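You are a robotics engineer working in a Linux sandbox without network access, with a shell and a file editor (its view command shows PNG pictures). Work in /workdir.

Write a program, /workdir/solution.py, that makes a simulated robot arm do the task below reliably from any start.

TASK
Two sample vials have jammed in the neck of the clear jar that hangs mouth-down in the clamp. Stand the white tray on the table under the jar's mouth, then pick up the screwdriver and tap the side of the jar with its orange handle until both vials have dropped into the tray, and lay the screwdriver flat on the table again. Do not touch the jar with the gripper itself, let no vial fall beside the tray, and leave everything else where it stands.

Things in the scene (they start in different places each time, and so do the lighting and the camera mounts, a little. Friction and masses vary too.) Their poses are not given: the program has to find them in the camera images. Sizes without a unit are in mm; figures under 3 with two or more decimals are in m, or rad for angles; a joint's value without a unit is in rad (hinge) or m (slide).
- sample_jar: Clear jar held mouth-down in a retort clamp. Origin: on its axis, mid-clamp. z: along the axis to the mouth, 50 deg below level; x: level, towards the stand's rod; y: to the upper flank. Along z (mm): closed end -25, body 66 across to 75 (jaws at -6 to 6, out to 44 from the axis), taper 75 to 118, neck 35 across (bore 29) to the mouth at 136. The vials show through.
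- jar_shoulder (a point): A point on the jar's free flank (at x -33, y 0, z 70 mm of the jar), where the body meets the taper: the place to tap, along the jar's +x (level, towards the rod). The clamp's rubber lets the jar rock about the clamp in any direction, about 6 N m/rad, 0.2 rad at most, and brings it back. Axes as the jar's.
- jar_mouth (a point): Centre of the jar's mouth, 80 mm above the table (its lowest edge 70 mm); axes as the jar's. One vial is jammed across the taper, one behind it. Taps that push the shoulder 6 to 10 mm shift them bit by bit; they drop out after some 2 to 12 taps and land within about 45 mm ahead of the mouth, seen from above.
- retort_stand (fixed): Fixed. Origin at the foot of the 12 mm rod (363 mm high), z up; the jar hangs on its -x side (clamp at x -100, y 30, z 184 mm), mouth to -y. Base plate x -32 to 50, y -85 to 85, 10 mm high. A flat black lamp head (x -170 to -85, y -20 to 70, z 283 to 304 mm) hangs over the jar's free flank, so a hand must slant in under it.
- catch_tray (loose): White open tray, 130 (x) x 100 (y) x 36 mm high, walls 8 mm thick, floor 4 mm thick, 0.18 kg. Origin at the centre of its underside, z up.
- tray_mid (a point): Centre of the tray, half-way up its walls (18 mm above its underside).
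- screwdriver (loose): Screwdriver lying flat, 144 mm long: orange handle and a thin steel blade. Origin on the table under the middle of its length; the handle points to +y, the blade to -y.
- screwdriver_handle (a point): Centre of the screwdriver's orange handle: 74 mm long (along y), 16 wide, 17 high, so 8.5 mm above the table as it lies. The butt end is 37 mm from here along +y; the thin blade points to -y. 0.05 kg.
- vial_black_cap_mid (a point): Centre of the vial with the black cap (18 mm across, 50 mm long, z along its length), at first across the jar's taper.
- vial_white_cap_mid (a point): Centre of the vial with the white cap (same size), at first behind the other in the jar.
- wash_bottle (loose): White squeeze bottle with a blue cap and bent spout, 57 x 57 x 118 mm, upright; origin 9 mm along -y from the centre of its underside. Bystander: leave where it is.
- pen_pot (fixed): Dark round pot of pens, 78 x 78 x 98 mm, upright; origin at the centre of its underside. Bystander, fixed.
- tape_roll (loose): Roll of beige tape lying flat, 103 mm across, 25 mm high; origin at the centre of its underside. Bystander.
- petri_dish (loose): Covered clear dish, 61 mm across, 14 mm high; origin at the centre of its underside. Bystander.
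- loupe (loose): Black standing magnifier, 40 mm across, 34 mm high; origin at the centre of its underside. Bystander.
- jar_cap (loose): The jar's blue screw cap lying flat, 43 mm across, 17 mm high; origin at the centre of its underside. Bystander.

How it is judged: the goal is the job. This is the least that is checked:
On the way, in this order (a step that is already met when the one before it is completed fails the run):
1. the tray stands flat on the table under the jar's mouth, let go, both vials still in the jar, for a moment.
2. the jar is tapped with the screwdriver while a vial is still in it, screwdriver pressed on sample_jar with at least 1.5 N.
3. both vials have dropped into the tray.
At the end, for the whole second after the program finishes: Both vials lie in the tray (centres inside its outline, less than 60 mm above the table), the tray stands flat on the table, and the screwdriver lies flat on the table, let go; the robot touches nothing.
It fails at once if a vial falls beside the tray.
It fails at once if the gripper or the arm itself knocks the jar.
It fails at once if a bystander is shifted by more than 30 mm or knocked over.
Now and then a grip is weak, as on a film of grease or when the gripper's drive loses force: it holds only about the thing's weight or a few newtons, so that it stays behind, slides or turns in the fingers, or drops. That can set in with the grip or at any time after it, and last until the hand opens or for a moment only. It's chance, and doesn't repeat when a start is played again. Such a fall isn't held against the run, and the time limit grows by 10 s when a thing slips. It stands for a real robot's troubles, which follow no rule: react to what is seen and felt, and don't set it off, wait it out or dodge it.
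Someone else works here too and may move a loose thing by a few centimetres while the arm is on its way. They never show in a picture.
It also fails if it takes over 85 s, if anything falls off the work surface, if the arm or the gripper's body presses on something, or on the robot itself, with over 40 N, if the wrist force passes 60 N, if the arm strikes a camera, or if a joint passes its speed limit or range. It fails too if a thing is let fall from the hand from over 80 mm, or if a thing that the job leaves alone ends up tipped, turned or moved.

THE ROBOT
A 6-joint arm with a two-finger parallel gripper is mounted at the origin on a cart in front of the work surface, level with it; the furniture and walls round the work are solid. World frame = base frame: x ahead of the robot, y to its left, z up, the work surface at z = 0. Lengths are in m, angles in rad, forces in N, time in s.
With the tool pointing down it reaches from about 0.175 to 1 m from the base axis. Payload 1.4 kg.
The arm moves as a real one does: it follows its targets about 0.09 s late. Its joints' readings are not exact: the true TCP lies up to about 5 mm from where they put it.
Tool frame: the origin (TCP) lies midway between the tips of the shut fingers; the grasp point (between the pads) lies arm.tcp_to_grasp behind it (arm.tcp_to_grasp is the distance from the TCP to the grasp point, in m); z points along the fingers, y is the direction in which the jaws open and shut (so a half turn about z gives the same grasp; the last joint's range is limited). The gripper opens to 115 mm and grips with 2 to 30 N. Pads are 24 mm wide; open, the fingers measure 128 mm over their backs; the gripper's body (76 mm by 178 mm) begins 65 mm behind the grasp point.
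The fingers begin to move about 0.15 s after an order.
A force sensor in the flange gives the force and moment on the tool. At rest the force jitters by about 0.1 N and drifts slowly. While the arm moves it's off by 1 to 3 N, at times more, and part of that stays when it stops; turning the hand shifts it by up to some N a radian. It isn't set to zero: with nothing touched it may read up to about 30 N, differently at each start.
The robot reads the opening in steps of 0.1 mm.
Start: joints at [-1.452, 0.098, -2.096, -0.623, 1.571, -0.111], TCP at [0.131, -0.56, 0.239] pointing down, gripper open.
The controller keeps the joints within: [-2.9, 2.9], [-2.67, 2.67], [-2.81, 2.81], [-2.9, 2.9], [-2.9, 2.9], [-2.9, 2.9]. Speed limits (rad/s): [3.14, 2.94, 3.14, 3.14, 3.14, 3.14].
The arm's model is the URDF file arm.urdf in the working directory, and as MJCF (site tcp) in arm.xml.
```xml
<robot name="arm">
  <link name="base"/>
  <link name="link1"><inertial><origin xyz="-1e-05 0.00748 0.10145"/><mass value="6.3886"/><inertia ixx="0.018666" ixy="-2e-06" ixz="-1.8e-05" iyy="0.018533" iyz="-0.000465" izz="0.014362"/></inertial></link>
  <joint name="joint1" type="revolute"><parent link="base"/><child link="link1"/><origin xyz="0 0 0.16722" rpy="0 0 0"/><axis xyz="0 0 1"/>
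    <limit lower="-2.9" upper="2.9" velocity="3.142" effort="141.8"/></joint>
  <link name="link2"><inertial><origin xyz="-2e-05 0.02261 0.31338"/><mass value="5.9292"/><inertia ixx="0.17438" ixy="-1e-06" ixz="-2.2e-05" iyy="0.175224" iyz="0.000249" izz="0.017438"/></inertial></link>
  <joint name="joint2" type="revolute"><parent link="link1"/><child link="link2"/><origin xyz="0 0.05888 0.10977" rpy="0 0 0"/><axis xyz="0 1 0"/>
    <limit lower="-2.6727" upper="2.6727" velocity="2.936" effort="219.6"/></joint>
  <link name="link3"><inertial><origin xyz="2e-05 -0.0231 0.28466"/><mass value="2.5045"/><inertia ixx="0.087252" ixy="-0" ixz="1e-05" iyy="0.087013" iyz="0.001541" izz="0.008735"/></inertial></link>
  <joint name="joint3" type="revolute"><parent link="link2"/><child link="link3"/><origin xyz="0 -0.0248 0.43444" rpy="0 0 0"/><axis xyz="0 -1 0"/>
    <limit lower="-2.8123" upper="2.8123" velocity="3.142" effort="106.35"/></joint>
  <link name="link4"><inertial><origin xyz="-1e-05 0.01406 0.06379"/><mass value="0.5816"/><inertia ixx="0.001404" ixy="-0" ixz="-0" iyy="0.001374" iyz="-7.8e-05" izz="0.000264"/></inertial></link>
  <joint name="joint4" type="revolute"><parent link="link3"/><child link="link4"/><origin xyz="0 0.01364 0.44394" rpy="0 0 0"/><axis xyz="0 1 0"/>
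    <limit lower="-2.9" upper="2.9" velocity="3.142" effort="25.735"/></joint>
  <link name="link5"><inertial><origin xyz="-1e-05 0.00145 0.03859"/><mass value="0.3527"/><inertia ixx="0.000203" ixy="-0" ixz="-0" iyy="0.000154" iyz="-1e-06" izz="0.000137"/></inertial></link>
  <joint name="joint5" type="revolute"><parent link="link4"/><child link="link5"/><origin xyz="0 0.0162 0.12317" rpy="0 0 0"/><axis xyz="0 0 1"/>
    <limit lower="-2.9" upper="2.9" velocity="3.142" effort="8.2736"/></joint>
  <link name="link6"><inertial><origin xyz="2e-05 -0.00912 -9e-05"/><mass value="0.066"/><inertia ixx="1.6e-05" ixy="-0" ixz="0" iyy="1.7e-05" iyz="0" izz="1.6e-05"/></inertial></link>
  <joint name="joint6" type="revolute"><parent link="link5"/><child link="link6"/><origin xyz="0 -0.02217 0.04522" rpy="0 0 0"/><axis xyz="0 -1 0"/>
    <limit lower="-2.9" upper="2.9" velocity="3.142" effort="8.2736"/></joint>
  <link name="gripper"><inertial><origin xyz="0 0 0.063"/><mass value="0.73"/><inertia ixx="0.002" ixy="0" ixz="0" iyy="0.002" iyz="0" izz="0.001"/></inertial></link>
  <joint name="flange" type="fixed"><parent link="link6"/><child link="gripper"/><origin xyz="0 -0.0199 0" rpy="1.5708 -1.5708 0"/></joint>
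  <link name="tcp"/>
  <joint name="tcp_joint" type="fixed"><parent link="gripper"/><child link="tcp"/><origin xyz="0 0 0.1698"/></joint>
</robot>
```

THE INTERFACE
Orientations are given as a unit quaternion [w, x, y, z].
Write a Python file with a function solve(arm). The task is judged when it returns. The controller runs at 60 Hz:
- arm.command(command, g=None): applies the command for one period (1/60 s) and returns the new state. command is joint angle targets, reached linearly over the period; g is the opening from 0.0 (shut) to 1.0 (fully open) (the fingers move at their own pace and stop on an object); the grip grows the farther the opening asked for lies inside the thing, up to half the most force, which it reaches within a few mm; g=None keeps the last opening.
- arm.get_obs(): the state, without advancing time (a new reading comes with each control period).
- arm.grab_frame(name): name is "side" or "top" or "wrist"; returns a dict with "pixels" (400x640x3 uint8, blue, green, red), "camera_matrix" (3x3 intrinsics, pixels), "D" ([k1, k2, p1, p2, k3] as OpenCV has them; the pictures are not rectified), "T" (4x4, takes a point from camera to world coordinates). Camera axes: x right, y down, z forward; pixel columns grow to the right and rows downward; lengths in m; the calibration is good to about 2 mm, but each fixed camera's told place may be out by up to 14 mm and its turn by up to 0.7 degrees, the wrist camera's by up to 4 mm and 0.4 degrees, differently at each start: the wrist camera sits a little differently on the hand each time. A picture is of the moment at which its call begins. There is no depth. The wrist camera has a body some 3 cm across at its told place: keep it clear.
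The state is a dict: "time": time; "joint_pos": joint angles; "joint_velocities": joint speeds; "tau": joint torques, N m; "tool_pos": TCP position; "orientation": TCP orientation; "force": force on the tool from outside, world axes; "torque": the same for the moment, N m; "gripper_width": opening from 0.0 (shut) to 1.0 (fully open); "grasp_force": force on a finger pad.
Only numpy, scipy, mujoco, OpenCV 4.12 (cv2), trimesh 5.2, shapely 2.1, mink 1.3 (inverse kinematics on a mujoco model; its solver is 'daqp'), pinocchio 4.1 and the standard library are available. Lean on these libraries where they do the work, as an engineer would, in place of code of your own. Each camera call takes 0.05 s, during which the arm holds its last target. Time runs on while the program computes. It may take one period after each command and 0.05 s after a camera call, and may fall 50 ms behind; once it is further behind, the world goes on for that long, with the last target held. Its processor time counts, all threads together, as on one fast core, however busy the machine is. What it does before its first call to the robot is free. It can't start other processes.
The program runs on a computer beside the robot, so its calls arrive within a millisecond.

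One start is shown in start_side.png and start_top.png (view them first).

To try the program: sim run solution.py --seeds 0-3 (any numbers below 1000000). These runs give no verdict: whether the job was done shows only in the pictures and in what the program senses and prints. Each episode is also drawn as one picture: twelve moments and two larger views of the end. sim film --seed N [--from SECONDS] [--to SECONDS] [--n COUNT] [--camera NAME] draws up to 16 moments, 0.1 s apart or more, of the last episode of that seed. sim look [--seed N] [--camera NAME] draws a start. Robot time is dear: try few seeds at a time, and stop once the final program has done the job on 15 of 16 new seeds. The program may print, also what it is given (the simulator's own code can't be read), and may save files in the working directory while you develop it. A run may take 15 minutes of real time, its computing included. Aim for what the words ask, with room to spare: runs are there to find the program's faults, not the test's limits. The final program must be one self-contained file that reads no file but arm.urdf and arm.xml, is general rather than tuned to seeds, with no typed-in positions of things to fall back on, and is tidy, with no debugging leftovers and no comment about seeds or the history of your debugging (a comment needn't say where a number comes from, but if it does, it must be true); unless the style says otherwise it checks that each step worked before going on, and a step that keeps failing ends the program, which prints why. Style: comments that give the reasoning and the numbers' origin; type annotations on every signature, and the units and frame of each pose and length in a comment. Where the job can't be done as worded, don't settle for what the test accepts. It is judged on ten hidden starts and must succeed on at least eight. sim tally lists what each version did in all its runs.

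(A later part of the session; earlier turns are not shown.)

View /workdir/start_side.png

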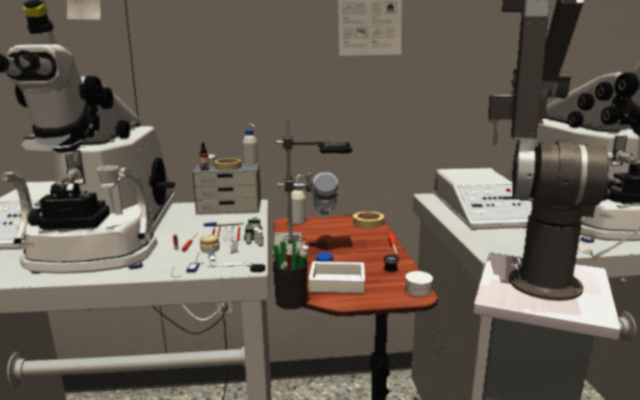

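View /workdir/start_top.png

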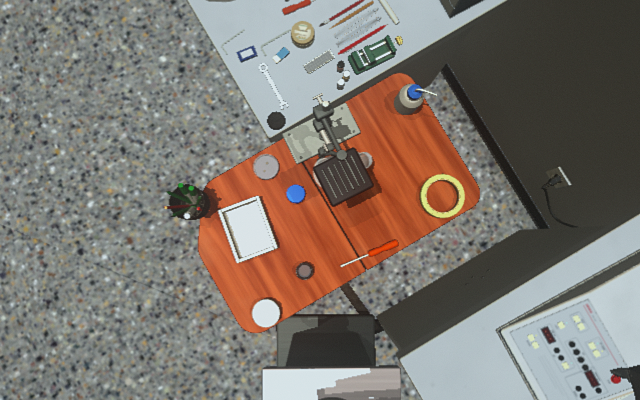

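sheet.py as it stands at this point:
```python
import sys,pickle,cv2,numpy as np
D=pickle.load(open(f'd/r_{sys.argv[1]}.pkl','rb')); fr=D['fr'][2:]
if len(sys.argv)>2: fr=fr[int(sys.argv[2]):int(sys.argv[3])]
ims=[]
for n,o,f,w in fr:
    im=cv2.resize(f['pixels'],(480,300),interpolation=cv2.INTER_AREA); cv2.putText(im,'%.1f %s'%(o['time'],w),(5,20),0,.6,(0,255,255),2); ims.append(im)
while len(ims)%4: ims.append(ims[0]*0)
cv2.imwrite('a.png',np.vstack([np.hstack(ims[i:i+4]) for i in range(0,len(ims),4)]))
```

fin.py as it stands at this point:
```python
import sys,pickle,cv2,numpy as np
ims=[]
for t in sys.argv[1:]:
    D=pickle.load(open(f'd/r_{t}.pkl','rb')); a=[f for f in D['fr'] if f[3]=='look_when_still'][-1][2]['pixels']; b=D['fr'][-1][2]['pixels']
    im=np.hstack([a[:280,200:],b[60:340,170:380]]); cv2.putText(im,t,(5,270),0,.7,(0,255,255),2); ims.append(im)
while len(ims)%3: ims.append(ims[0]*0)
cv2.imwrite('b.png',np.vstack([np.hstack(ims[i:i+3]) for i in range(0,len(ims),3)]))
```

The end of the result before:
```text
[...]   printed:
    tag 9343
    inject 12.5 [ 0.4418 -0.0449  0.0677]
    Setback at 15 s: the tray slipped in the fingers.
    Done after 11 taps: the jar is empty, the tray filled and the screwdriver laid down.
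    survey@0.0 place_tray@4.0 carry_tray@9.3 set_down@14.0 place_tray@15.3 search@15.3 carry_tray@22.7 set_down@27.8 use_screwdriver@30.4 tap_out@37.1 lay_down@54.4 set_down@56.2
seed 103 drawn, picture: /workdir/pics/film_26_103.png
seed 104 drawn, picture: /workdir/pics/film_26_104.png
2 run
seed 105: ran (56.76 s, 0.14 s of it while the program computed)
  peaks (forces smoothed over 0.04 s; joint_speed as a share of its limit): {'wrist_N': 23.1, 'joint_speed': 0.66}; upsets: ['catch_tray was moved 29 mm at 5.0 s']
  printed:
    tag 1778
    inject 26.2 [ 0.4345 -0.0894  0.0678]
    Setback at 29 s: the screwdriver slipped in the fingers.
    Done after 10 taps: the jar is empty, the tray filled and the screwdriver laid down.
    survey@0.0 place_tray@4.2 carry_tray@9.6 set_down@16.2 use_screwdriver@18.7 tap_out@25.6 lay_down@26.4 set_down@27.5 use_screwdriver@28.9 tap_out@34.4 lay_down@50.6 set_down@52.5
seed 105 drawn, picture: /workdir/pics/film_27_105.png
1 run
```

```bash
cd /workdir; python sheet.py 635 10 30; cp a.png c.png; python sheet.py 9343 8 24; python fin.py 635 9343 1778
```

View /workdir/c.png

View /workdir/a.png

View /workdir/b.png

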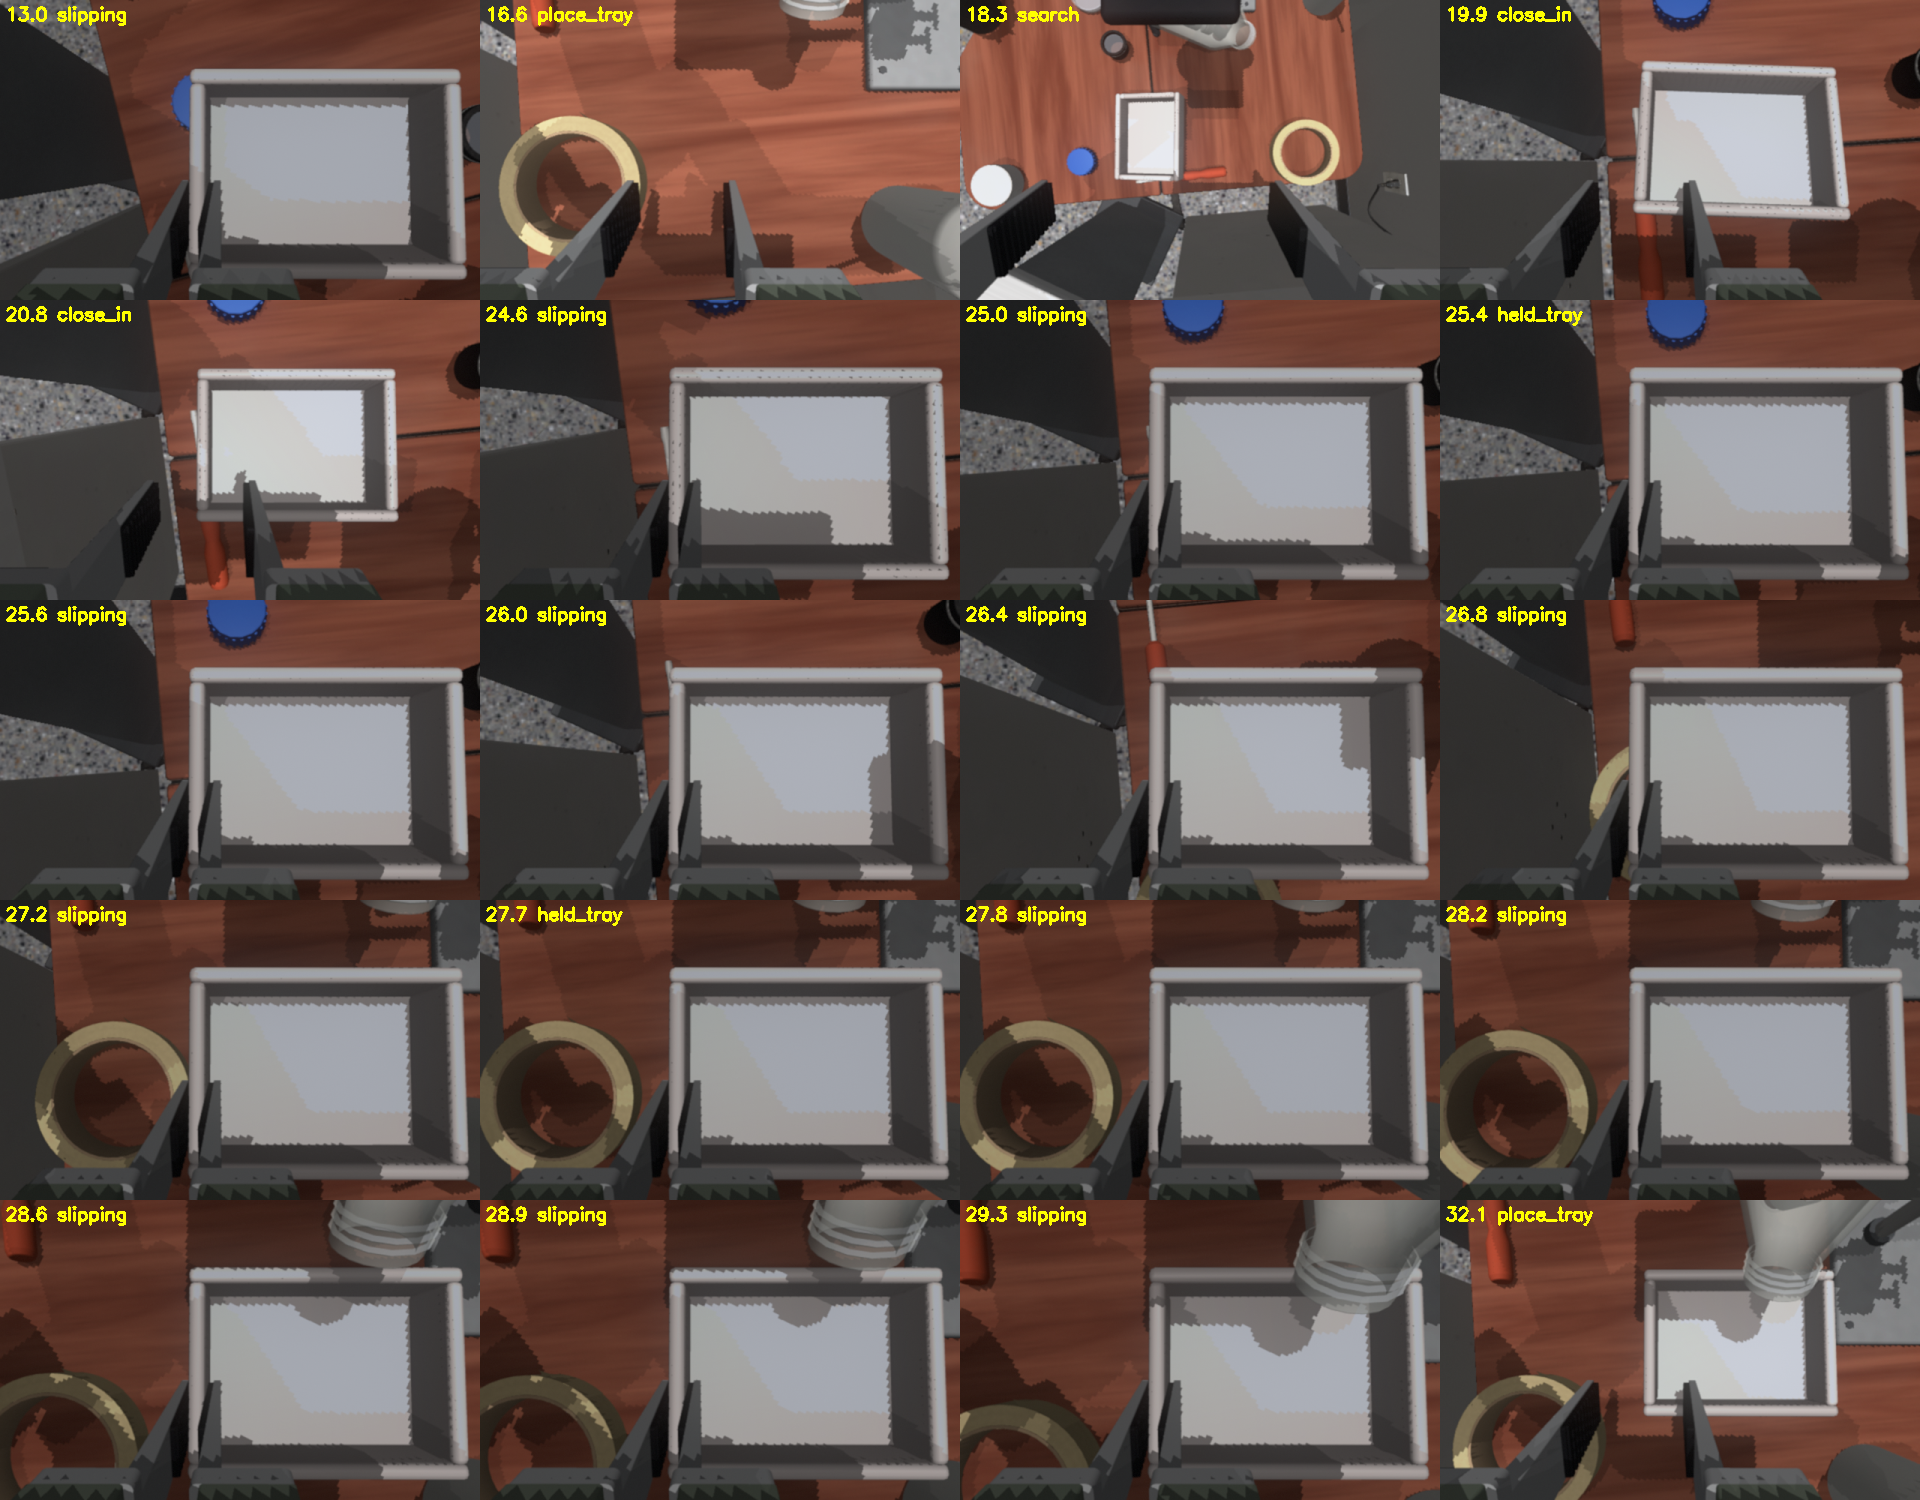

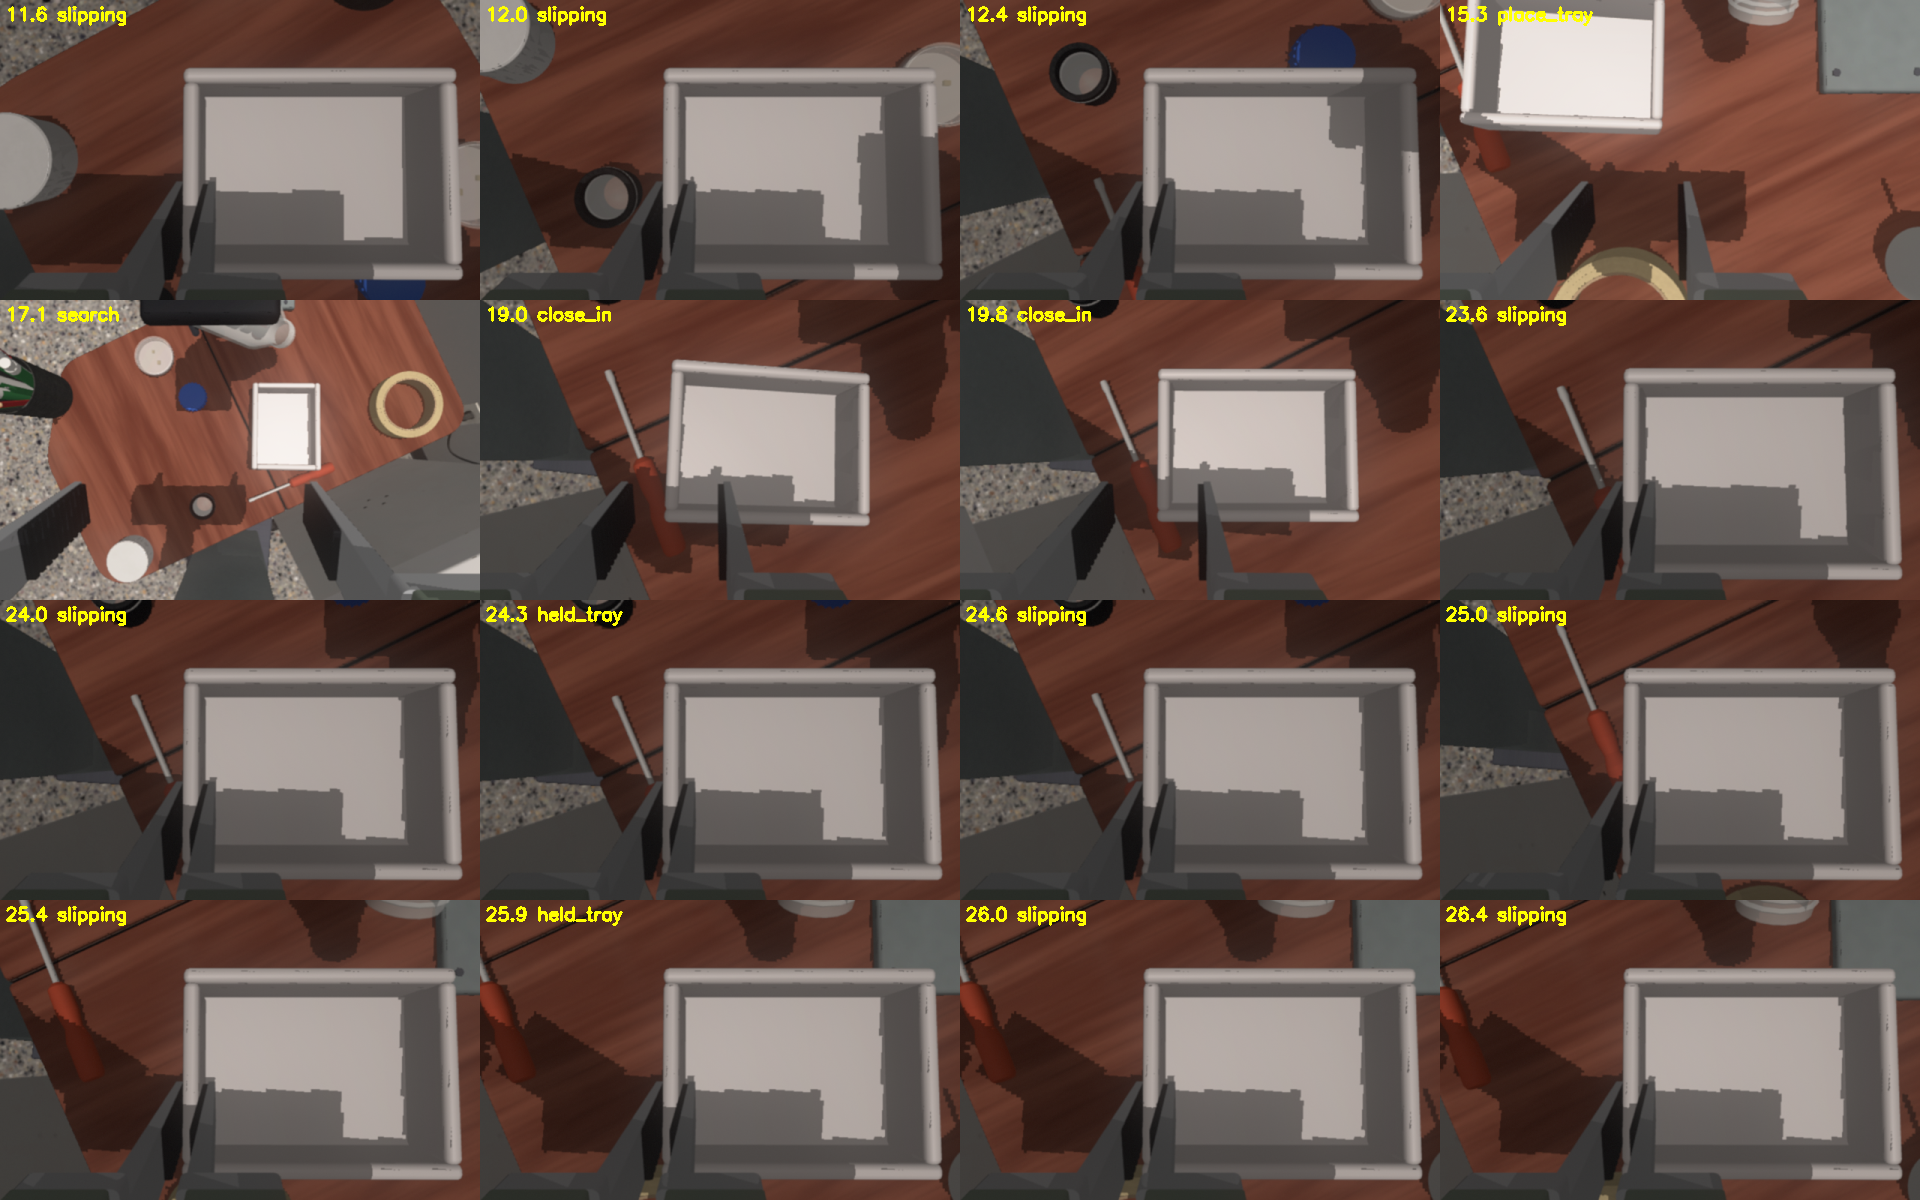

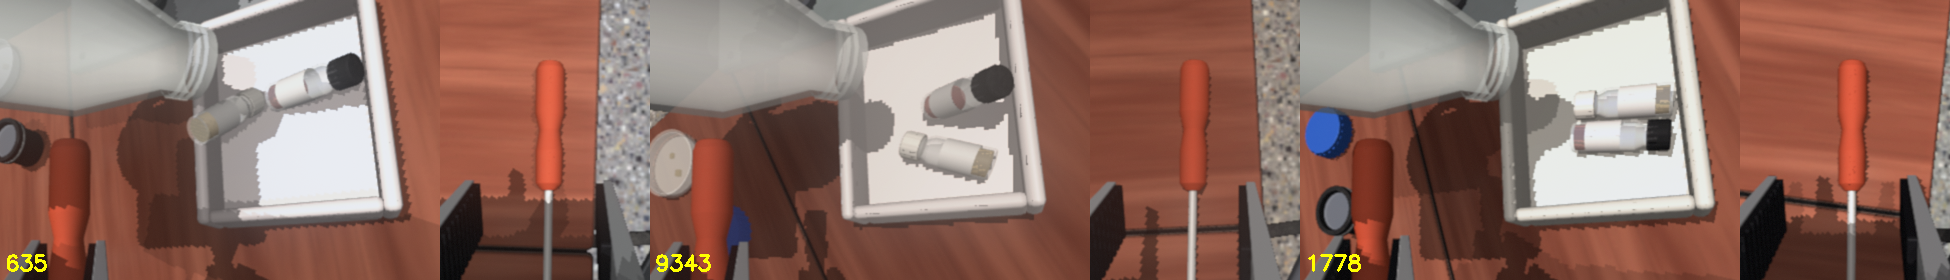

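```bash
cd /workdir; awk 'length>120{print FILENAME": "FNR}' part1.py part2.py; python -m pyflakes solution.py 2>&1 | head; sed -n '300,900p' solution.py | head -330
```

```bash
cd /workdir; sed -n '630,900p' solution.py
```

```text
part1.py: 321
part1.py: 339
part2.py: 72
part2.py: 274
part2.py: 450
        return guess @ step

    def misfit(change: Array, found: list[tuple[Array, Array, Array]]) -> Array:
        frame = moved(change)
        gaps = [((shot.project(apply(frame, points)) - seen) * normals).sum(axis=1)
                for shot, (points, normals, seen) in zip(shots, found)]
        return np.concatenate([*gaps, change / spread])

    change = np.zeros(6)
    for reach in (16, 10, 6, 4):
        found = [edges(shot, parts, moved(change), reach) for shot in shots]
        change = least_squares(misfit, change, args=(found,), loss="soft_l1", x_scale=spread, max_nfev=12).x
    return moved(change), int((np.abs(misfit(change, found)[:-6]) < 2).sum())


def orange_blobs(shot: Shot, frame: Pose, xs: Array, ys: Array, z: float) -> list[Array]:
    """Orange patches, largest first, as points (m) in the plane z of `frame`, on the grid xs by ys."""
    mask = (shot.rectify(shot.orange, frame, xs, ys, z) > 0.5).astype(np.uint8)
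    total, labels, stats, _ = cv2.connectedComponentsWithStats(mask)
    cell = (xs[1] - xs[0]) * (ys[1] - ys[0])
    areas = {label: stats[label, cv2.CC_STAT_AREA] * cell for label in range(1, total)}
    cells = [np.nonzero(labels == label) for label in sorted(areas, key=areas.get, reverse=True) if areas[label] > 1.5e-4]
    return [np.c_[xs[rows], ys[cols]] for rows, cols in cells]


def find_screwdriver(table: TableMap, shot: Shot) -> Pose:
    """Pose of the lying screwdriver: an orange bar of the handle's size with a blade at one end."""
    xs, ys = (np.arange(axis[0] - 0.03, axis[-1] + 0.03, 0.001) for axis in (table.xs, table.ys))
    for blob in orange_blobs(shot, np.eye(4), xs, ys, HANDLE_AXIS_HEIGHT):
        middle = blob.mean(axis=0)
        axes = np.linalg.eigh(np.cov(blob.T))[1]  # across, along
        low, high = np.percentile((blob - middle) @ axes, [0.5, 99.5], axis=0)
        width, length = high - low
        if not (0.060 < length < 0.090 and 0.008 < width < 0.026):
            continue
        centre = np.r_[middle + axes[:, 1] * (low[1] + high[1]) / 2, HANDLE_AXIS_HEIGHT]
        options = [pose(centre, np.arctan2(sign * axes[1, 1], sign * axes[0, 1])) for sign in (1, -1)]
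        blades = []
        for option in options:
            strip = shot.rectify(shot.neutral, option, np.arange(-0.085, -0.042, 0.002), np.arange(-0.012, 0.0121, 0.001), 0)
            blades.append(np.mean(strip[:, 7:-7].max(axis=1) - np.minimum(strip[:, 0], strip[:, -1])))
        if max(blades) > 0.25:
            return options[int(np.argmax(blades))]
    raise Setback("the screwdriver is not in sight")


def lies_on_bare_table(shot: Shot, driver: Pose) -> bool:
    """Whether there is table on both sides of the screwdriver, so that it rests on nothing else."""
    beside = shot.rectify(shot.table, driver, np.arange(-0.065, HANDLE_HALF, 0.003), np.array([-0.013, 0.013]), -0.004)
    return bool(beside.mean() > 0.8)


def region(shot: Shot, points: Array) -> Array:
    """Mask of the pixels within the outline of `points` (m, world frame), less the picture's rim."""
    mask = np.zeros(shot.grey.shape, np.uint8)
    cv2.fillConvexPoly(mask, cv2.convexHull(shot.project(points).astype(np.int32)), 1)
    return np.pad(mask[6:-6, 6:-6] > 0, 6)


def brightness(shot: Shot) -> Array:
    """Smoothed logarithm of the grey value: its differences do not depend on how bright the light is."""
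    return np.log(cv2.GaussianBlur(shot.grey, (0, 0), 1.2))


def taper_contrast(shot: Shot, stand: Pose) -> float:
    """Strength of the sharpest edges seen in the jar's taper, as relative change of brightness per px.

    In trial pictures from the tapping pose it was 0.04 or more with a vial, 0.016 or less without.
    """
    slope = np.hypot(*np.gradient(brightness(shot)))
    return float(np.percentile(slope[region(shot, apply(stand, TAPER_CORE))], 98))


def changed_share(before: Shot, after: Shot, points: Array) -> float:
    """Share of the outline of `points` (m, world frame) that looks different in two shots from one pose."""
    change = (np.abs(brightness(after) - brightness(before)) > 0.08).astype(np.uint8)
    # Slivers are only the camera standing a fraction of a mm elsewhere.
    change = cv2.morphologyEx(change, cv2.MORPH_OPEN, np.ones((7, 7), np.uint8))
    return float(np.mean(change[region(after, points)]))


# ---------------------------------------------------------------- the arm

RATE = 60                # control periods per second
FULL_OPENING = 0.115     # m
JOINT_RANGE = np.array([2.9, 2.67, 2.81, 2.9, 2.9, 2.9]) - 0.02   # rad either way, less a margin
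JOINT_SPEED = 2.1        # rad/s: about 70 % of the limits
PROBE_SPEED = 0.016      # m/s; a rigid contact gave some 2 N per mm/s in trials, and 60 N is the limit
# The hand in the tool frame (m): its body (76 by 178 mm, from 65 mm behind the grasp point back to
# the flange), the fingers half open, the wrist, and the camera, whose place is added at run time.
HAND_POINTS = np.concatenate([
    lattice(np.linspace(-0.038, 0.038, 5), np.linspace(-0.089, 0.089, 13), np.linspace(-0.0765, -0.160, 7)),
    lattice([-0.012, 0.012], [-0.034, 0.034], np.linspace(0, -0.0765, 6)),
    [[0.035 * np.cos(a), 0.035 * np.sin(a), z] for a in np.arange(8) * 45 * DEG for z in (-0.19, -0.22, -0.255)]])


def stand_clearance(points: Array) -> float:
    """Least distance (m) from points (m, stand frame) to the jar, its clamp, the lamp head and the rod."""
    in_jar = apply(np.linalg.inv(JAR), points)
    along, radial = in_jar[:, 2], np.hypot(in_jar[:, 0], in_jar[:, 1])
    beyond = np.abs(along - np.clip(along, JAR_PROFILE[0, 0], JAR_PROFILE[-1, 0]))
    jar = np.hypot(beyond, np.maximum(radial - np.interp(along, *JAR_PROFILE.T), 0))
    clamp = np.hypot(np.maximum(np.abs(along) - 0.006, 0), np.maximum(radial - 0.044, 0))
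    lamp = np.linalg.norm(points - np.clip(points, *LAMP), axis=1)
    rod = np.linalg.norm(points - np.clip(points, [0, 0, 0], [0, 0, 0.363]), axis=1) - 0.006
    return float(np.min([jar, clamp, lamp, rod]))


class Robot:
    """Smooth hand motions, checked against the stand and the joint limits before they start."""

    def __init__(self, arm: Any) -> None:
        self.arm = arm
        self.kinematics = mink.Configuration(mujoco.MjModel.from_xml_path("arm.xml"))
        self.task = mink.FrameTask("tcp", "site", position_cost=1.0, orientation_cost=0.3)
        self.state: dict[str, Any] = arm.get_obs()
        self.joints = np.array(self.state["joint_pos"])  # rad, the last target
        tool = self.tool()
        self.hand: Hand = np.r_[tool[:3, 3], heading(tool), 0, 0]  # the last target; it starts pointing down
        camera = apply(np.linalg.inv(tool), arm.grab_frame("wrist")["T"][:3, 3])
        self.body = np.concatenate([HAND_POINTS, camera + lattice(*[[-0.015, 0, 0.015]] * 3)])  # m, tool frame
        self.stand: Pose | None = None

    def tool(self) -> Pose:
        """The measured tool frame, in the world frame."""
        matrix = pose(self.state["tool_pos"])
        matrix[:3, :3] = Rotation.from_quat(np.roll(self.state["orientation"], -1)).as_matrix()
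        return matrix

    def width(self) -> float:
        """The measured opening (m)."""
        return self.state["gripper_width"] * FULL_OPENING

    def clearance(self, hand: Hand) -> float:
        """Distance (m) between the hand and the stand with all it carries."""
        return stand_clearance(apply(np.linalg.inv(self.stand) @ tool_pose(hand), self.body))

    def solve_joints(self, hand: Hand, start: Array) -> Array:
        """Joint angles (rad) near `start` that give the hand."""
        self.kinematics.update(start)
        self.task.set_target(mink.SE3.from_matrix(tool_pose(hand)))
        for _ in range(20):
            self.kinematics.integrate_inplace(mink.solve_ik(self.kinematics, [self.task], 1.0, "daqp", 1e-8), 1.0)
            if np.abs(self.task.compute_error(self.kinematics)).max() < 5e-5:
                if np.all(np.abs(self.kinematics.q) < JOINT_RANGE):
                    return self.kinematics.q.copy()
                break
        raise Setback("the arm cannot reach the pose it needs")

    def choose(self, options: Sequence[Sequence[Hand]], enough: float) -> Hand:
        """Of grips, each followed by the hands on the way to it, the first with `enough` (m) room, else the roomiest."""
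        rooms = []
        for hands in options:
            try:
                joints = self.joints
                for hand in hands:
                    joints = self.solve_joints(hand, joints)
                rooms.append(min(self.clearance(hand) for hand in hands))
            except Setback:
                rooms.append(-1.0)
            if rooms[-1] >= enough:
                break
        return options[int(np.argmax(rooms))][0]

    def plan(self, goals: Sequence[Hand], speed: float, ramp: float, berth: float) -> Array:
        """One row (hand, joints) per period along straight lines through `goals`.

        `speed` is the TCP's top speed (m/s). A smoothing window `ramp` (s) long gives gentle starts
        and stops, and rounds the corners. `berth` (m) is the distance to be kept from the stand.
        """
        # The two ends may allow less than `berth`, but the hand never closes in below 6 mm.
        margin = np.clip(min(self.clearance(self.hand), self.clearance(goals[-1])) - 0.005, 0.006, berth)
        knots, times = [np.r_[self.hand, self.joints]], [0.0]
        for goal in goals:
            start = knots[-1][:6]
            distance, turn = np.linalg.norm((goal - start)[:3]), np.abs(goal - start)[3:].max()
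            pieces = int(max(distance / 0.01, turn / 0.05)) + 1
            for hand in np.linspace(start, goal, pieces + 1)[1:]:
                gap = self.clearance(hand)
                if gap < margin and gap < self.clearance(knots[-1][:6]):
                    raise Setback("the hand would come too close to the jar or the lamp")
                joints = self.solve_joints(hand, knots[-1][6:])
                swing = np.abs(joints - knots[-1][6:]).max()
                times.append(times[-1] + max(distance / pieces / speed, swing / JOINT_SPEED, 1e-4))
                knots.append(np.r_[hand, joints])
        window = np.hanning(int(ramp * RATE) + 2)[1:-1]
        clock = np.arange(1 - len(window), times[-1] * RATE + len(window)) / RATE
        return np.column_stack([np.convolve(np.interp(clock, times, column), window / window.sum(), "valid")
                                for column in np.array(knots).T])

    def move(self, *goals: Hand, speed: float = 0.35, ramp: float = 0.5, berth: float = 0.008,
             opening: float | None = None, until: Callable[[], bool] | None = None) -> bool:
        """Pass through `goals`, setting the opening (m) on the way. True if `until` cut the motion short."""
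        order = None if opening is None else opening / FULL_OPENING
        for row in self.plan(goals, speed, ramp, berth):
            self.hand, self.joints = row[:6], row[6:]
            self.state = self.arm.command(self.joints, order)
            if until is not None and until():
                return True
        return False

    def wait(self, duration: float, opening: float | None = None) -> Array:
        """Stand still for `duration` (s). Returns the mean force (N, world frame) of the last 0.1 s."""
        order = None if opening is None else opening / FULL_OPENING
        forces = []
        for _ in range(round(duration * RATE)):
            self.state = self.arm.command(self.joints, order)
            forces.append(self.state["force"])
        return np.mean(forces[-6:], axis=0)

    def feel(self, goal: Hand, limit: float, speed: float = PROBE_SPEED) -> bool:
        """Move to `goal` at `speed` (m/s). True if a force of `limit` (N), or losing hold, stopped it short."""
        direction = (goal - self.hand)[:3] / np.linalg.norm((goal - self.hand)[:3])
        zero = self.wait(0.15)  # the sensor's offset changes with every motion, so take it afresh
        width, recent = self.width(), [0.0]

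        def opposed() -> bool:
            recent.append((zero - self.state["force"]) @ direction)
            return np.mean(recent[-2:]) > limit or self.width() < width - 0.003

        if not self.move(goal, speed=speed, ramp=0.2, until=opposed):
            return False
        # The arm lags its target by 0.09 s and noticing takes two periods: take that much back.
        self.move(shifted(self.hand, -0.12 * speed * direction), ramp=0.04)
        return True

    def grip(self) -> float:
        """Shut the fingers with full force and return the opening (m) at which they stop."""
        self.wait(0.4, opening=0.0)
        for _ in range(12):
            before = self.width()
            self.wait(0.1)
            if abs(self.width() - before) < 0.0003:
                break
        return self.width()

    def look(self, settle: float = 0.25) -> Shot:
        """A wrist picture, taken after `settle` (s) in which the arm comes to rest."""
        if settle:
            self.wait(settle)
        return Shot(self.arm.grab_frame("wrist"))


# ---------------------------------------------------------------- the job

# The tray's place in the stand's frame (m). The vials land 0 to 45 mm ahead of the mouth, so its
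# centre lies 25 mm ahead; 7 mm to the side keeps its end wall 10 mm off the base plate.
TRAY_PLACE = np.array([MOUTH[0] - 0.007, MOUTH[1] - 0.025, 0.0])
# The tray is held by the end wall nearer to the robot. The hand leans away from the jar in that
# wall's plane, so the pads lie flat on it and the gripper's body stays ahead of the mouth. The
# greater slants are for a tray that stands too far under the jar, and the upright grip for one
# that stands where a leaning wrist would meet the lamp or fold the elbow too far.
TRAY_SLANTS = np.array([17, 30, 42, 0]) * DEG
TRAY_GRIP_HEIGHT = 0.015                       # m, the TCP above the tray's underside
TRAY_OPENING = 0.045                           # m
CARRY_HEIGHT = 0.052                           # m, clear of the tallest low bystander (34 mm)
# The screwdriver is held by the blade end of its handle and taps with the butt, so the push runs
# along its axis and cannot twist it out of the pads. Slant and roll keep hand and camera off the lamp.
DRIVER_SLANT, TAP_ROLL = 25 * DEG, 32 * DEG
DRIVER_REACH = 0.054                           # m, from the TCP to the butt
BUTT_LOOK = np.array([DRIVER_REACH, 0.017])    # m, what `Job.butt` measured on sound grips in trials
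BUTT_SLACK = np.array([0.005, 0.0018])         # m, changes beyond these are a slip
DRIVER_OPENING = 0.046                         # m
TIP_CORNER = 0.012 * np.sin(DRIVER_SLANT)      # m, by which a corner of the 24 mm pad lies below the TCP
# The butt is aimed 3 mm short of the shoulder point, so that it stays off the sloping taper.
TAP_POINT = apply(JAR, [-0.033, 0, 0.067])     # m, stand frame
JAR_STIFFNESS = 6 / 0.067 ** 2                 # N/m there, from the clamp's 6 N m/rad
# Pushes of 6 to 10 mm shift the vials. Arm and grip give by 2 mm or so under the load, so the push
# is judged from the force and the ordered stroke is adjusted from tap to tap.
TAP_PUSH = 0.0088                              # m
TAP_GAP = 0.016                                # m, the run-up
MAX_TAPS = 30                                  # 2 to 12 should do
MAX_SETBACKS = 4                               # per step


class Job:
    """The task's steps. Each checks its result and raises Setback, with the hand empty, if it failed."""

    def __init__(self, arm: Any) -> None:
        self.robot = Robot(arm)
        top = Shot(arm.grab_frame("top"))
        self.table = TableMap(top)
        self.robot.stand = spot_stand(self.table, top)
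        # Last known poses, world frame; None when a thing has to be sought again.
        self.tray: Pose | None = None
        self.driver: Pose | None = None
        self.driver_home: Hand | None = None  # the first grip on the screwdriver: a free place for it
        self.first_look: Shot | None = None   # jar and tray from the tapping pose, before any tap
        self.taps = 0
        self.surveyed = self.tray_placed = self.vials_out = self.tray_filled = self.driver_down = False
        self.note_loose_things(top)

    def run(self) -> None:
        """Do whichever step is still open until none is; raise Setback if one keeps failing."""
        setbacks: Counter[str] = Counter()
        while not (self.vials_out and self.driver_down):
            step = (self.survey if not self.surveyed else
                    self.place_tray if not self.tray_placed else self.use_screwdriver)
            try:
                step()
            except Setback as reason:
                setbacks[step.__name__] += 1
                if setbacks[step.__name__] >= MAX_SETBACKS or self.taps >= MAX_TAPS:
                    raise
                print(f"Setback at {self.robot.state['time']:.0f} s: {reason}.")
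        if not self.tray_filled:
            raise Setback("the jar is empty, but nothing is seen to have dropped into the tray")
        print(f"Done after {self.taps} taps: the jar is empty, the tray filled and the screwdriver laid down.")

    @property
    def stand(self) -> Pose:
        """The stand's pose, world frame."""
        return self.robot.stand

    def at_stand(self, xyz: Vector, yaw: float, slant: float, roll: float = 0.0) -> Hand:
        """The hand with TCP (m) and yaw (rad) given in the stand's frame."""
        return hand_in(self.stand, xyz, yaw, slant, roll)

    # ------------------------------------------------------------ getting about and looking

    def travel(self, *goals: Hand, opening: float | None = None) -> None:
        """Pass through `goals`, by way of the free space in front of the stand if the direct way is blocked."""
        # A wide berth (m) is tried first; `front` is the detour's x (m) in the stand's frame.
        for berth, front in product((0.018, 0.008), (None, -0.27, -0.30)):
            detour = []
            for hand in (self.robot.hand, goals[0]) if front else ():
                x, y, z = apply(np.linalg.inv(self.stand), hand[:3])
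                spot = [min(x, front), np.clip(y, -0.15, 0.15), max(z, 0.07)]
                # Upright, since a hand slanted outwards folds the elbow against its limit.
                detour.append(np.r_[apply(self.stand, spot), hand[3], 0, 0])
```

```text
            with suppress(Setback):
                self.robot.move(*detour, *goals, berth=berth, opening=opening)
                return
        raise Setback("the hand has no free way past the jar and the lamp")

    def note_loose_things(self, shot: Shot) -> None:
        """Remember where a picture of the whole table shows tray and screwdriver, as far as it does."""
        with suppress(Setback):
            self.tray = spot_tray(self.table, shot)
        with suppress(Setback):
            self.driver = find_screwdriver(self.table, shot)

    def search(self) -> Shot:
        """Look for tray and screwdriver with the wrist camera, from high above the table."""
        self.travel(self.at_stand([-0.28, 0.03, 0.33], 0, 15 * DEG), opening=FULL_OPENING)
        shot = self.robot.look()
        self.note_loose_things(shot)
        return shot

    def survey(self) -> None:
        """Measure the stand from two sides with the wrist camera, which is more exact than the top one."""
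        robot = self.robot
        self.travel(shifted(robot.hand, [0, 0, 0.05]), self.at_stand([-0.14, -0.21, 0.22], 10 * DEG, 18 * DEG, 22 * DEG))
        shots = [robot.look()]
        self.travel(self.at_stand([-0.26, -0.11, 0.17], 30 * DEG, 42 * DEG))
        shots.append(robot.look())
        stand, support = refine(shots, STAND_PARTS, align(shots, STAND_PARTS, self.stand, 0.036, 9 * DEG), 0.001)
        if support < 40:
            raise Setback("the outline of the jar and its stand could not be fitted")
        # The top camera's error is much the same for the loose things as for the stand.
        correction = pose([*(stand[:2, 3] - self.stand[:2, 3]), 0])
        self.tray, self.driver = (None if thing is None else correction @ thing for thing in (self.tray, self.driver))
        robot.stand = levelled(stand)
        self.surveyed = True

    def close_in(self, thing: Pose, hand_for: Callable[[Pose], Hand], measure: Callable[[Shot, Pose], Pose],
                 opening: float) -> Pose:
        """Hover 55 mm short of the grip until two looks agree, since someone may have moved the thing."""
        hover = backed(hand_for(thing), 0.055)
        self.travel(shifted(hover, [0, 0, 0.015]), hover, opening=opening)
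        thing = measure(self.robot.look(), thing)
        for _ in range(4):
            self.travel(backed(hand_for(thing), 0.055))
            last, thing = thing, measure(self.robot.look(0.2), thing)
            if np.linalg.norm(thing[:2, 3] - last[:2, 3]) < 0.006:
                return thing
        raise Setback("the thing to be gripped does not keep still")

    def holding(self) -> bool:
        """Whether there is anything between the fingers, once they have had time to shut."""
        self.robot.wait(0.15)
        return self.robot.width() > 0.002

    def set_down(self, height: float, opening: float) -> None:
        """Lower what is held until it bears, which should be at TCP height `height` (m); let go and withdraw."""
        robot = self.robot
        if self.holding():
            # Higher up, only the held thing can touch, and the pads' friction limits that force.
            high = robot.hand[2] > height + 0.018
            if not (high and robot.feel(np.r_[robot.hand[:2], height + 0.010, robot.hand[3:]], 7.0, 0.03)):
                robot.feel(np.r_[robot.hand[:2], height - 0.005, robot.hand[3:]], 4.0)
        robot.wait(0.5, opening)
        robot.move(backed(robot.hand, max(0.08 - robot.hand[2], 0.01)), ramp=0.4)

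    # ------------------------------------------------------------ tray

    def fit_tray(self, shot: Shot, guess: Pose, span: float = 0.048) -> Pose:
        """The tray's pose (world frame), sought within `span` (m) of `guess`."""
        tray, support = refine([shot], [TRAY], align([shot], [TRAY], guess, span, 12 * DEG), 0.03)
        if support < 35:
            raise Setback("the tray's outline could not be fitted")
        return tray

    def tray_is_placed(self, tray: Pose, slack: float) -> bool:
        """Whether the tray stands flat, within `slack` (m) of its place and about square to the stand."""
        local = np.linalg.inv(self.stand) @ tray
        return bool(np.linalg.norm(local[:2, 3] - TRAY_PLACE[:2]) < slack
                    and abs(heading(local)) < 15 * DEG and tilt(local) < 5 * DEG)

    def tray_hand(self, tray: Pose) -> Hand:
        """The hand that grips the tray's near wall, with the first slant that keeps clear of the stand."""
        if tilt(tray) < 4 * DEG:  # within the error of measurement: it is not leaning on anything
            tray = levelled(tray)
        hands = []
        for slant in TRAY_SLANTS:
            # At the rim, the inner finger's edge stays 7 mm off the side wall, which is at y = -42 mm.
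            along = -0.035 + (TRAY_HEIGHT - TRAY_GRIP_HEIGHT) * np.tan(slant) + 0.012 / np.cos(slant)
            grip = np.array([TRAY[0, 0] + TRAY_WALL / 2, along, TRAY_GRIP_HEIGHT, 90 * DEG, slant, 0])
            hands.append(hand_of(tray @ tool_pose(grip)))
        return self.robot.choose([[backed(hand, back) for back in (0, 0.035, 0.07)] for hand in hands], 0.014)

    def place_tray(self) -> None:
        """Carry the tray under the jar's mouth, let go and check how it stands."""
        robot = self.robot
        if self.tray is None:
            self.search()
        tray, self.tray = self.tray, None
        if tray is None:
            raise Setback("the tray is not in sight")
        tray = self.close_in(tray, self.tray_hand, self.fit_tray, TRAY_OPENING)
        if not self.tray_is_placed(tray, 0.008):
            grasp = self.tray_hand(tray)
            robot.move(shifted(backed(grasp, 0.030), [0, 0, 0.002]), ramp=0.4)  # the fingertips just above the rim
            if robot.feel(grasp, 5.0):
                robot.move(backed(grasp, 0.07))
                raise Setback("a finger landed on the tray's rim")
            held = np.linalg.inv(tool_pose(grasp)) @ (tray if tilt(tray) >= 4 * DEG else levelled(tray))
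            try:
                self.carry_tray(held)
            finally:
                expected = levelled(tool_pose(robot.hand) @ held)
                self.set_down(TRAY_GRIP_HEIGHT, TRAY_OPENING)
                with suppress(Setback):
                    self.tray = self.fit_tray(robot.look(), expected)
        else:
            self.tray = tray
        if self.tray is None or not self.tray_is_placed(self.tray, 0.010):
            raise Setback("the tray does not yet stand where it should")
        self.tray_placed = True

    def held_tray(self, expected: Pose) -> Pose:
        """The tray's pose in the tool frame, measured. Raises Setback if it is not about as `expected`."""
        shot = self.robot.look(0.2)
        tool = self.robot.tool()
        tray, support = refine([shot], [TRAY], align([shot], [TRAY], tool @ expected, 0.008, 3 * DEG), 0.05)
        if support < 25 or np.linalg.norm(tray[:3, 3] - (tool @ expected)[:3, 3]) > 0.014 or tilt(tray) > 7 * DEG:
            raise Setback("the tray slipped in the fingers")
        return np.linalg.inv(tool) @ tray

    def carry_tray(self, held: Pose) -> None:
        """Grip the tray (`held`: its pose in the tool frame) and bring it to just above its place."""
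        robot = self.robot
        width = robot.grip()
        if abs(width - TRAY_WALL) > 0.003:
            raise Setback("the fingers did not close on the tray's wall")
        level = hand_of(np.linalg.inv(held))  # the hand that holds the tray level, in the tray's frame
        start = levelled(tool_pose(robot.hand) @ held)
        periods = count(1)

        def slipping() -> bool:
            # A tray that swings down prises the pads apart, and one that drops lets them shut.
            if abs(robot.width() - width) > 0.002:
                return True
            if next(periods) % 20:
                return False
            # One that turns between the pads shows table colour where its rim should be.
            shot = robot.look(0)
            rim = apply(robot.tool() @ held, border(TRAY[0], TRAY[-1], TRAY_HEIGHT, -TRAY_WALL / 2))
            return bool(np.nanmean(sample(shot.table, shot.project(rim))) > 0.2)

        def carry(*goals: Hand, speed: float) -> None:
            if robot.move(*goals, speed=speed, until=slipping):
                raise Setback("the tray slipped in the fingers")

        def hand_for(tray: Pose, height: float) -> Hand:
            """The hand that holds the tray `height` (m) above the upright pose `tray` (world frame)."""
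            x, y, _, yaw = hand_of(np.linalg.inv(held))[:4]
            return hand_in(tray, [x, y, TRAY_GRIP_HEIGHT + height], yaw, *level[4:])

        def by_place(x: float, y: float, height: float) -> Hand:
            """The hand that holds the tray at an offset (m, stand frame) from its place."""
            return hand_for(self.stand @ pose(TRAY_PLACE + [x, y, 0]), height)

        # An upright hand cannot get in by the mouth: it stops short, and a second grip does the rest.
        short = 0.0 if level[4] > 5 * DEG else -0.030
        offset = apply(np.linalg.inv(self.stand), start[:3, 3]) - TRAY_PLACE
        if np.linalg.norm(offset) < 0.07:
            carry(hand_for(start, 0.014), speed=0.1)
            held = self.held_tray(held)
        else:
            lifted = hand_for(start, CARRY_HEIGHT)
            carry(lifted, speed=0.15)
            held = self.held_tray(held)
            # Round the front of the jar to a point ahead of the mouth, then down under it (70 mm high).
            way = [by_place(x, y, CARRY_HEIGHT) for x, y in ((-0.125, 0.19), (-0.110, -0.050)) if y < offset[1]]
            ahead = by_place(0, -0.055, CARRY_HEIGHT - 0.008)
            try:
                carry(*way, ahead, speed=0.25)
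            except Setback:
                # Things lie under the way, so a tray still in the hand goes to whichever end is nearer.
                if self.holding():
                    robot.move(min(lifted, ahead, key=lambda end: np.linalg.norm((end - robot.hand)[:2])), speed=0.2)
                raise
            held = self.held_tray(held)
            carry(by_place(0, min(short, -0.020), 0.016), speed=0.12)
        carry(by_place(0, short, 0.010), speed=0.1)

    # ------------------------------------------------------------ screwdriver

    def driver_hand(self, driver: Pose) -> Hand:
        """The hand that grips the lying screwdriver, with a corner of a pad on the table.

        If the screwdriver lies close to the jar, the hand rolls about the handle to keep clear.
        """
        hands = []
        for roll in np.array([0, 6, -6, 12, -12, 18, -18]) * DEG:
            # The TCP's height (m) above the handle's axis; when rolled, one finger is the lower.
            rise = TIP_CORNER + (DRIVER_OPENING / 2 + 0.005) * abs(np.sin(roll)) - HANDLE_AXIS_HEIGHT
            hands.append(hand_in(driver, [HANDLE_HALF - DRIVER_REACH, -rise * np.tan(roll), rise], 0, DRIVER_SLANT, roll))
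        return self.robot.choose([[shifted(hand, [0, 0, z]) for z in (0, 0.04, 0.08)] for hand in hands], 0.018)

    def butt(self, shot: Shot) -> Array:
        """How far ahead of the TCP the held handle's butt appears, and how wide (m); zeros if it is not seen.

        Sliding changes the first. Turning between the pads takes the butt nearer to the camera or
        away from it, which changes the second.
        """
        handle = self.robot.tool() @ np.linalg.inv(tool_pose(np.array([0, 0, 0, 0, DRIVER_SLANT, 0])))
        cell = 0.0005
        blobs = orange_blobs(shot, handle, np.arange(0, 0.11, cell), np.arange(-0.03, 0.03, cell), 0.002)
        if not blobs:
            return np.zeros(2)
        reach = np.percentile(blobs[0][:, 0], 99.5)
        band = np.abs(blobs[0][:, 0] - (reach - 0.0122)) < 0.005  # 10 mm of the handle, behind its rounded end
        return np.array([reach, band.sum() * cell ** 2 / 0.010])

    def use_screwdriver(self) -> None:
        """Pick the screwdriver up, tap the vials out and lay it back, also if the tapping fails."""
        if self.driver is None:
            self.check_driver(self.search())
            if self.vials_out and self.driver_down:
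                return
        driver, self.driver, self.driver_down = self.driver, None, False
        if driver is None:
            raise Setback("the screwdriver is not in sight")
        driver = self.close_in(driver, self.driver_hand, lambda shot, _: find_screwdriver(self.table, shot),
                               DRIVER_OPENING)
        self.reach_down(self.driver_hand(driver))
        try:
            width = self.robot.grip()
            if abs(width - HANDLE_WIDTH) > 0.005:
                raise Setback("the fingers did not close on the screwdriver's handle")
            self.robot.move(shifted(self.robot.hand, [0, 0, 0.05]), speed=0.15, ramp=0.4)
            if not self.vials_out:
                self.tap_out(width)
        finally:
            self.lay_down()
        if not self.driver_down:
            raise Setback("the screwdriver is not seen lying on the bare table")

    def reach_down(self, grasp: Hand) -> None:
        """Lower the open fingers round the handle. It is only 17 mm high, so feel for the table."""
        robot = self.robot
        robot.move(shifted(grasp, [0, 0, 0.024]), ramp=0.4)
        robot.feel(shifted(grasp, [0, 0, -0.008]), 3.5)
        if robot.hand[2] > grasp[2] + 0.008:
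            robot.move(backed(grasp, 0.07))
            raise Setback("a finger landed on something beside the screwdriver")
        robot.move(shifted(robot.hand, [0, 0, 0.001]), ramp=0.1)
        if self.driver_home is None:
            self.driver_home = robot.hand

    def lay_down(self) -> None:
        """Lay the screwdriver where it was first picked up, if it is still in the hand, and look at it."""
        robot, home = self.robot, self.driver_home
        if self.holding() and robot.hand[2] > home[2] + 0.03:
            error = BUTT_LOOK - self.butt(robot.look(0.1))
            home = shifted(home, np.clip(error[0], -0.025, 0.025) * np.array([np.cos(home[3]), np.sin(home[3]), 0]))
            # If it has slipped, an end may hang up to 90 mm low, so it is felt down from higher up.
            high = shifted(home, [0, 0, min(robot.hand[2] - home[2], 0.09)])
            low = shifted(home, [0, 0, 0.016]) if np.all(np.abs(error) < BUTT_SLACK) else high
            clear = shifted(robot.hand, -0.04 * self.stand[:3, 0] if robot.hand[2] > 0.10 else [0, 0, 0])
            self.travel(clear, high, low)
        self.set_down(home[2], DRIVER_OPENING)
        self.check_driver(robot.look())

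    def check_driver(self, shot: Shot) -> None:
        """Note where the screwdriver lies, if the shot shows it, and whether it rests on the bare table."""
        with suppress(Setback):
            self.driver = find_screwdriver(self.table, shot)
            self.driver_down = lies_on_bare_table(shot, self.driver)
```

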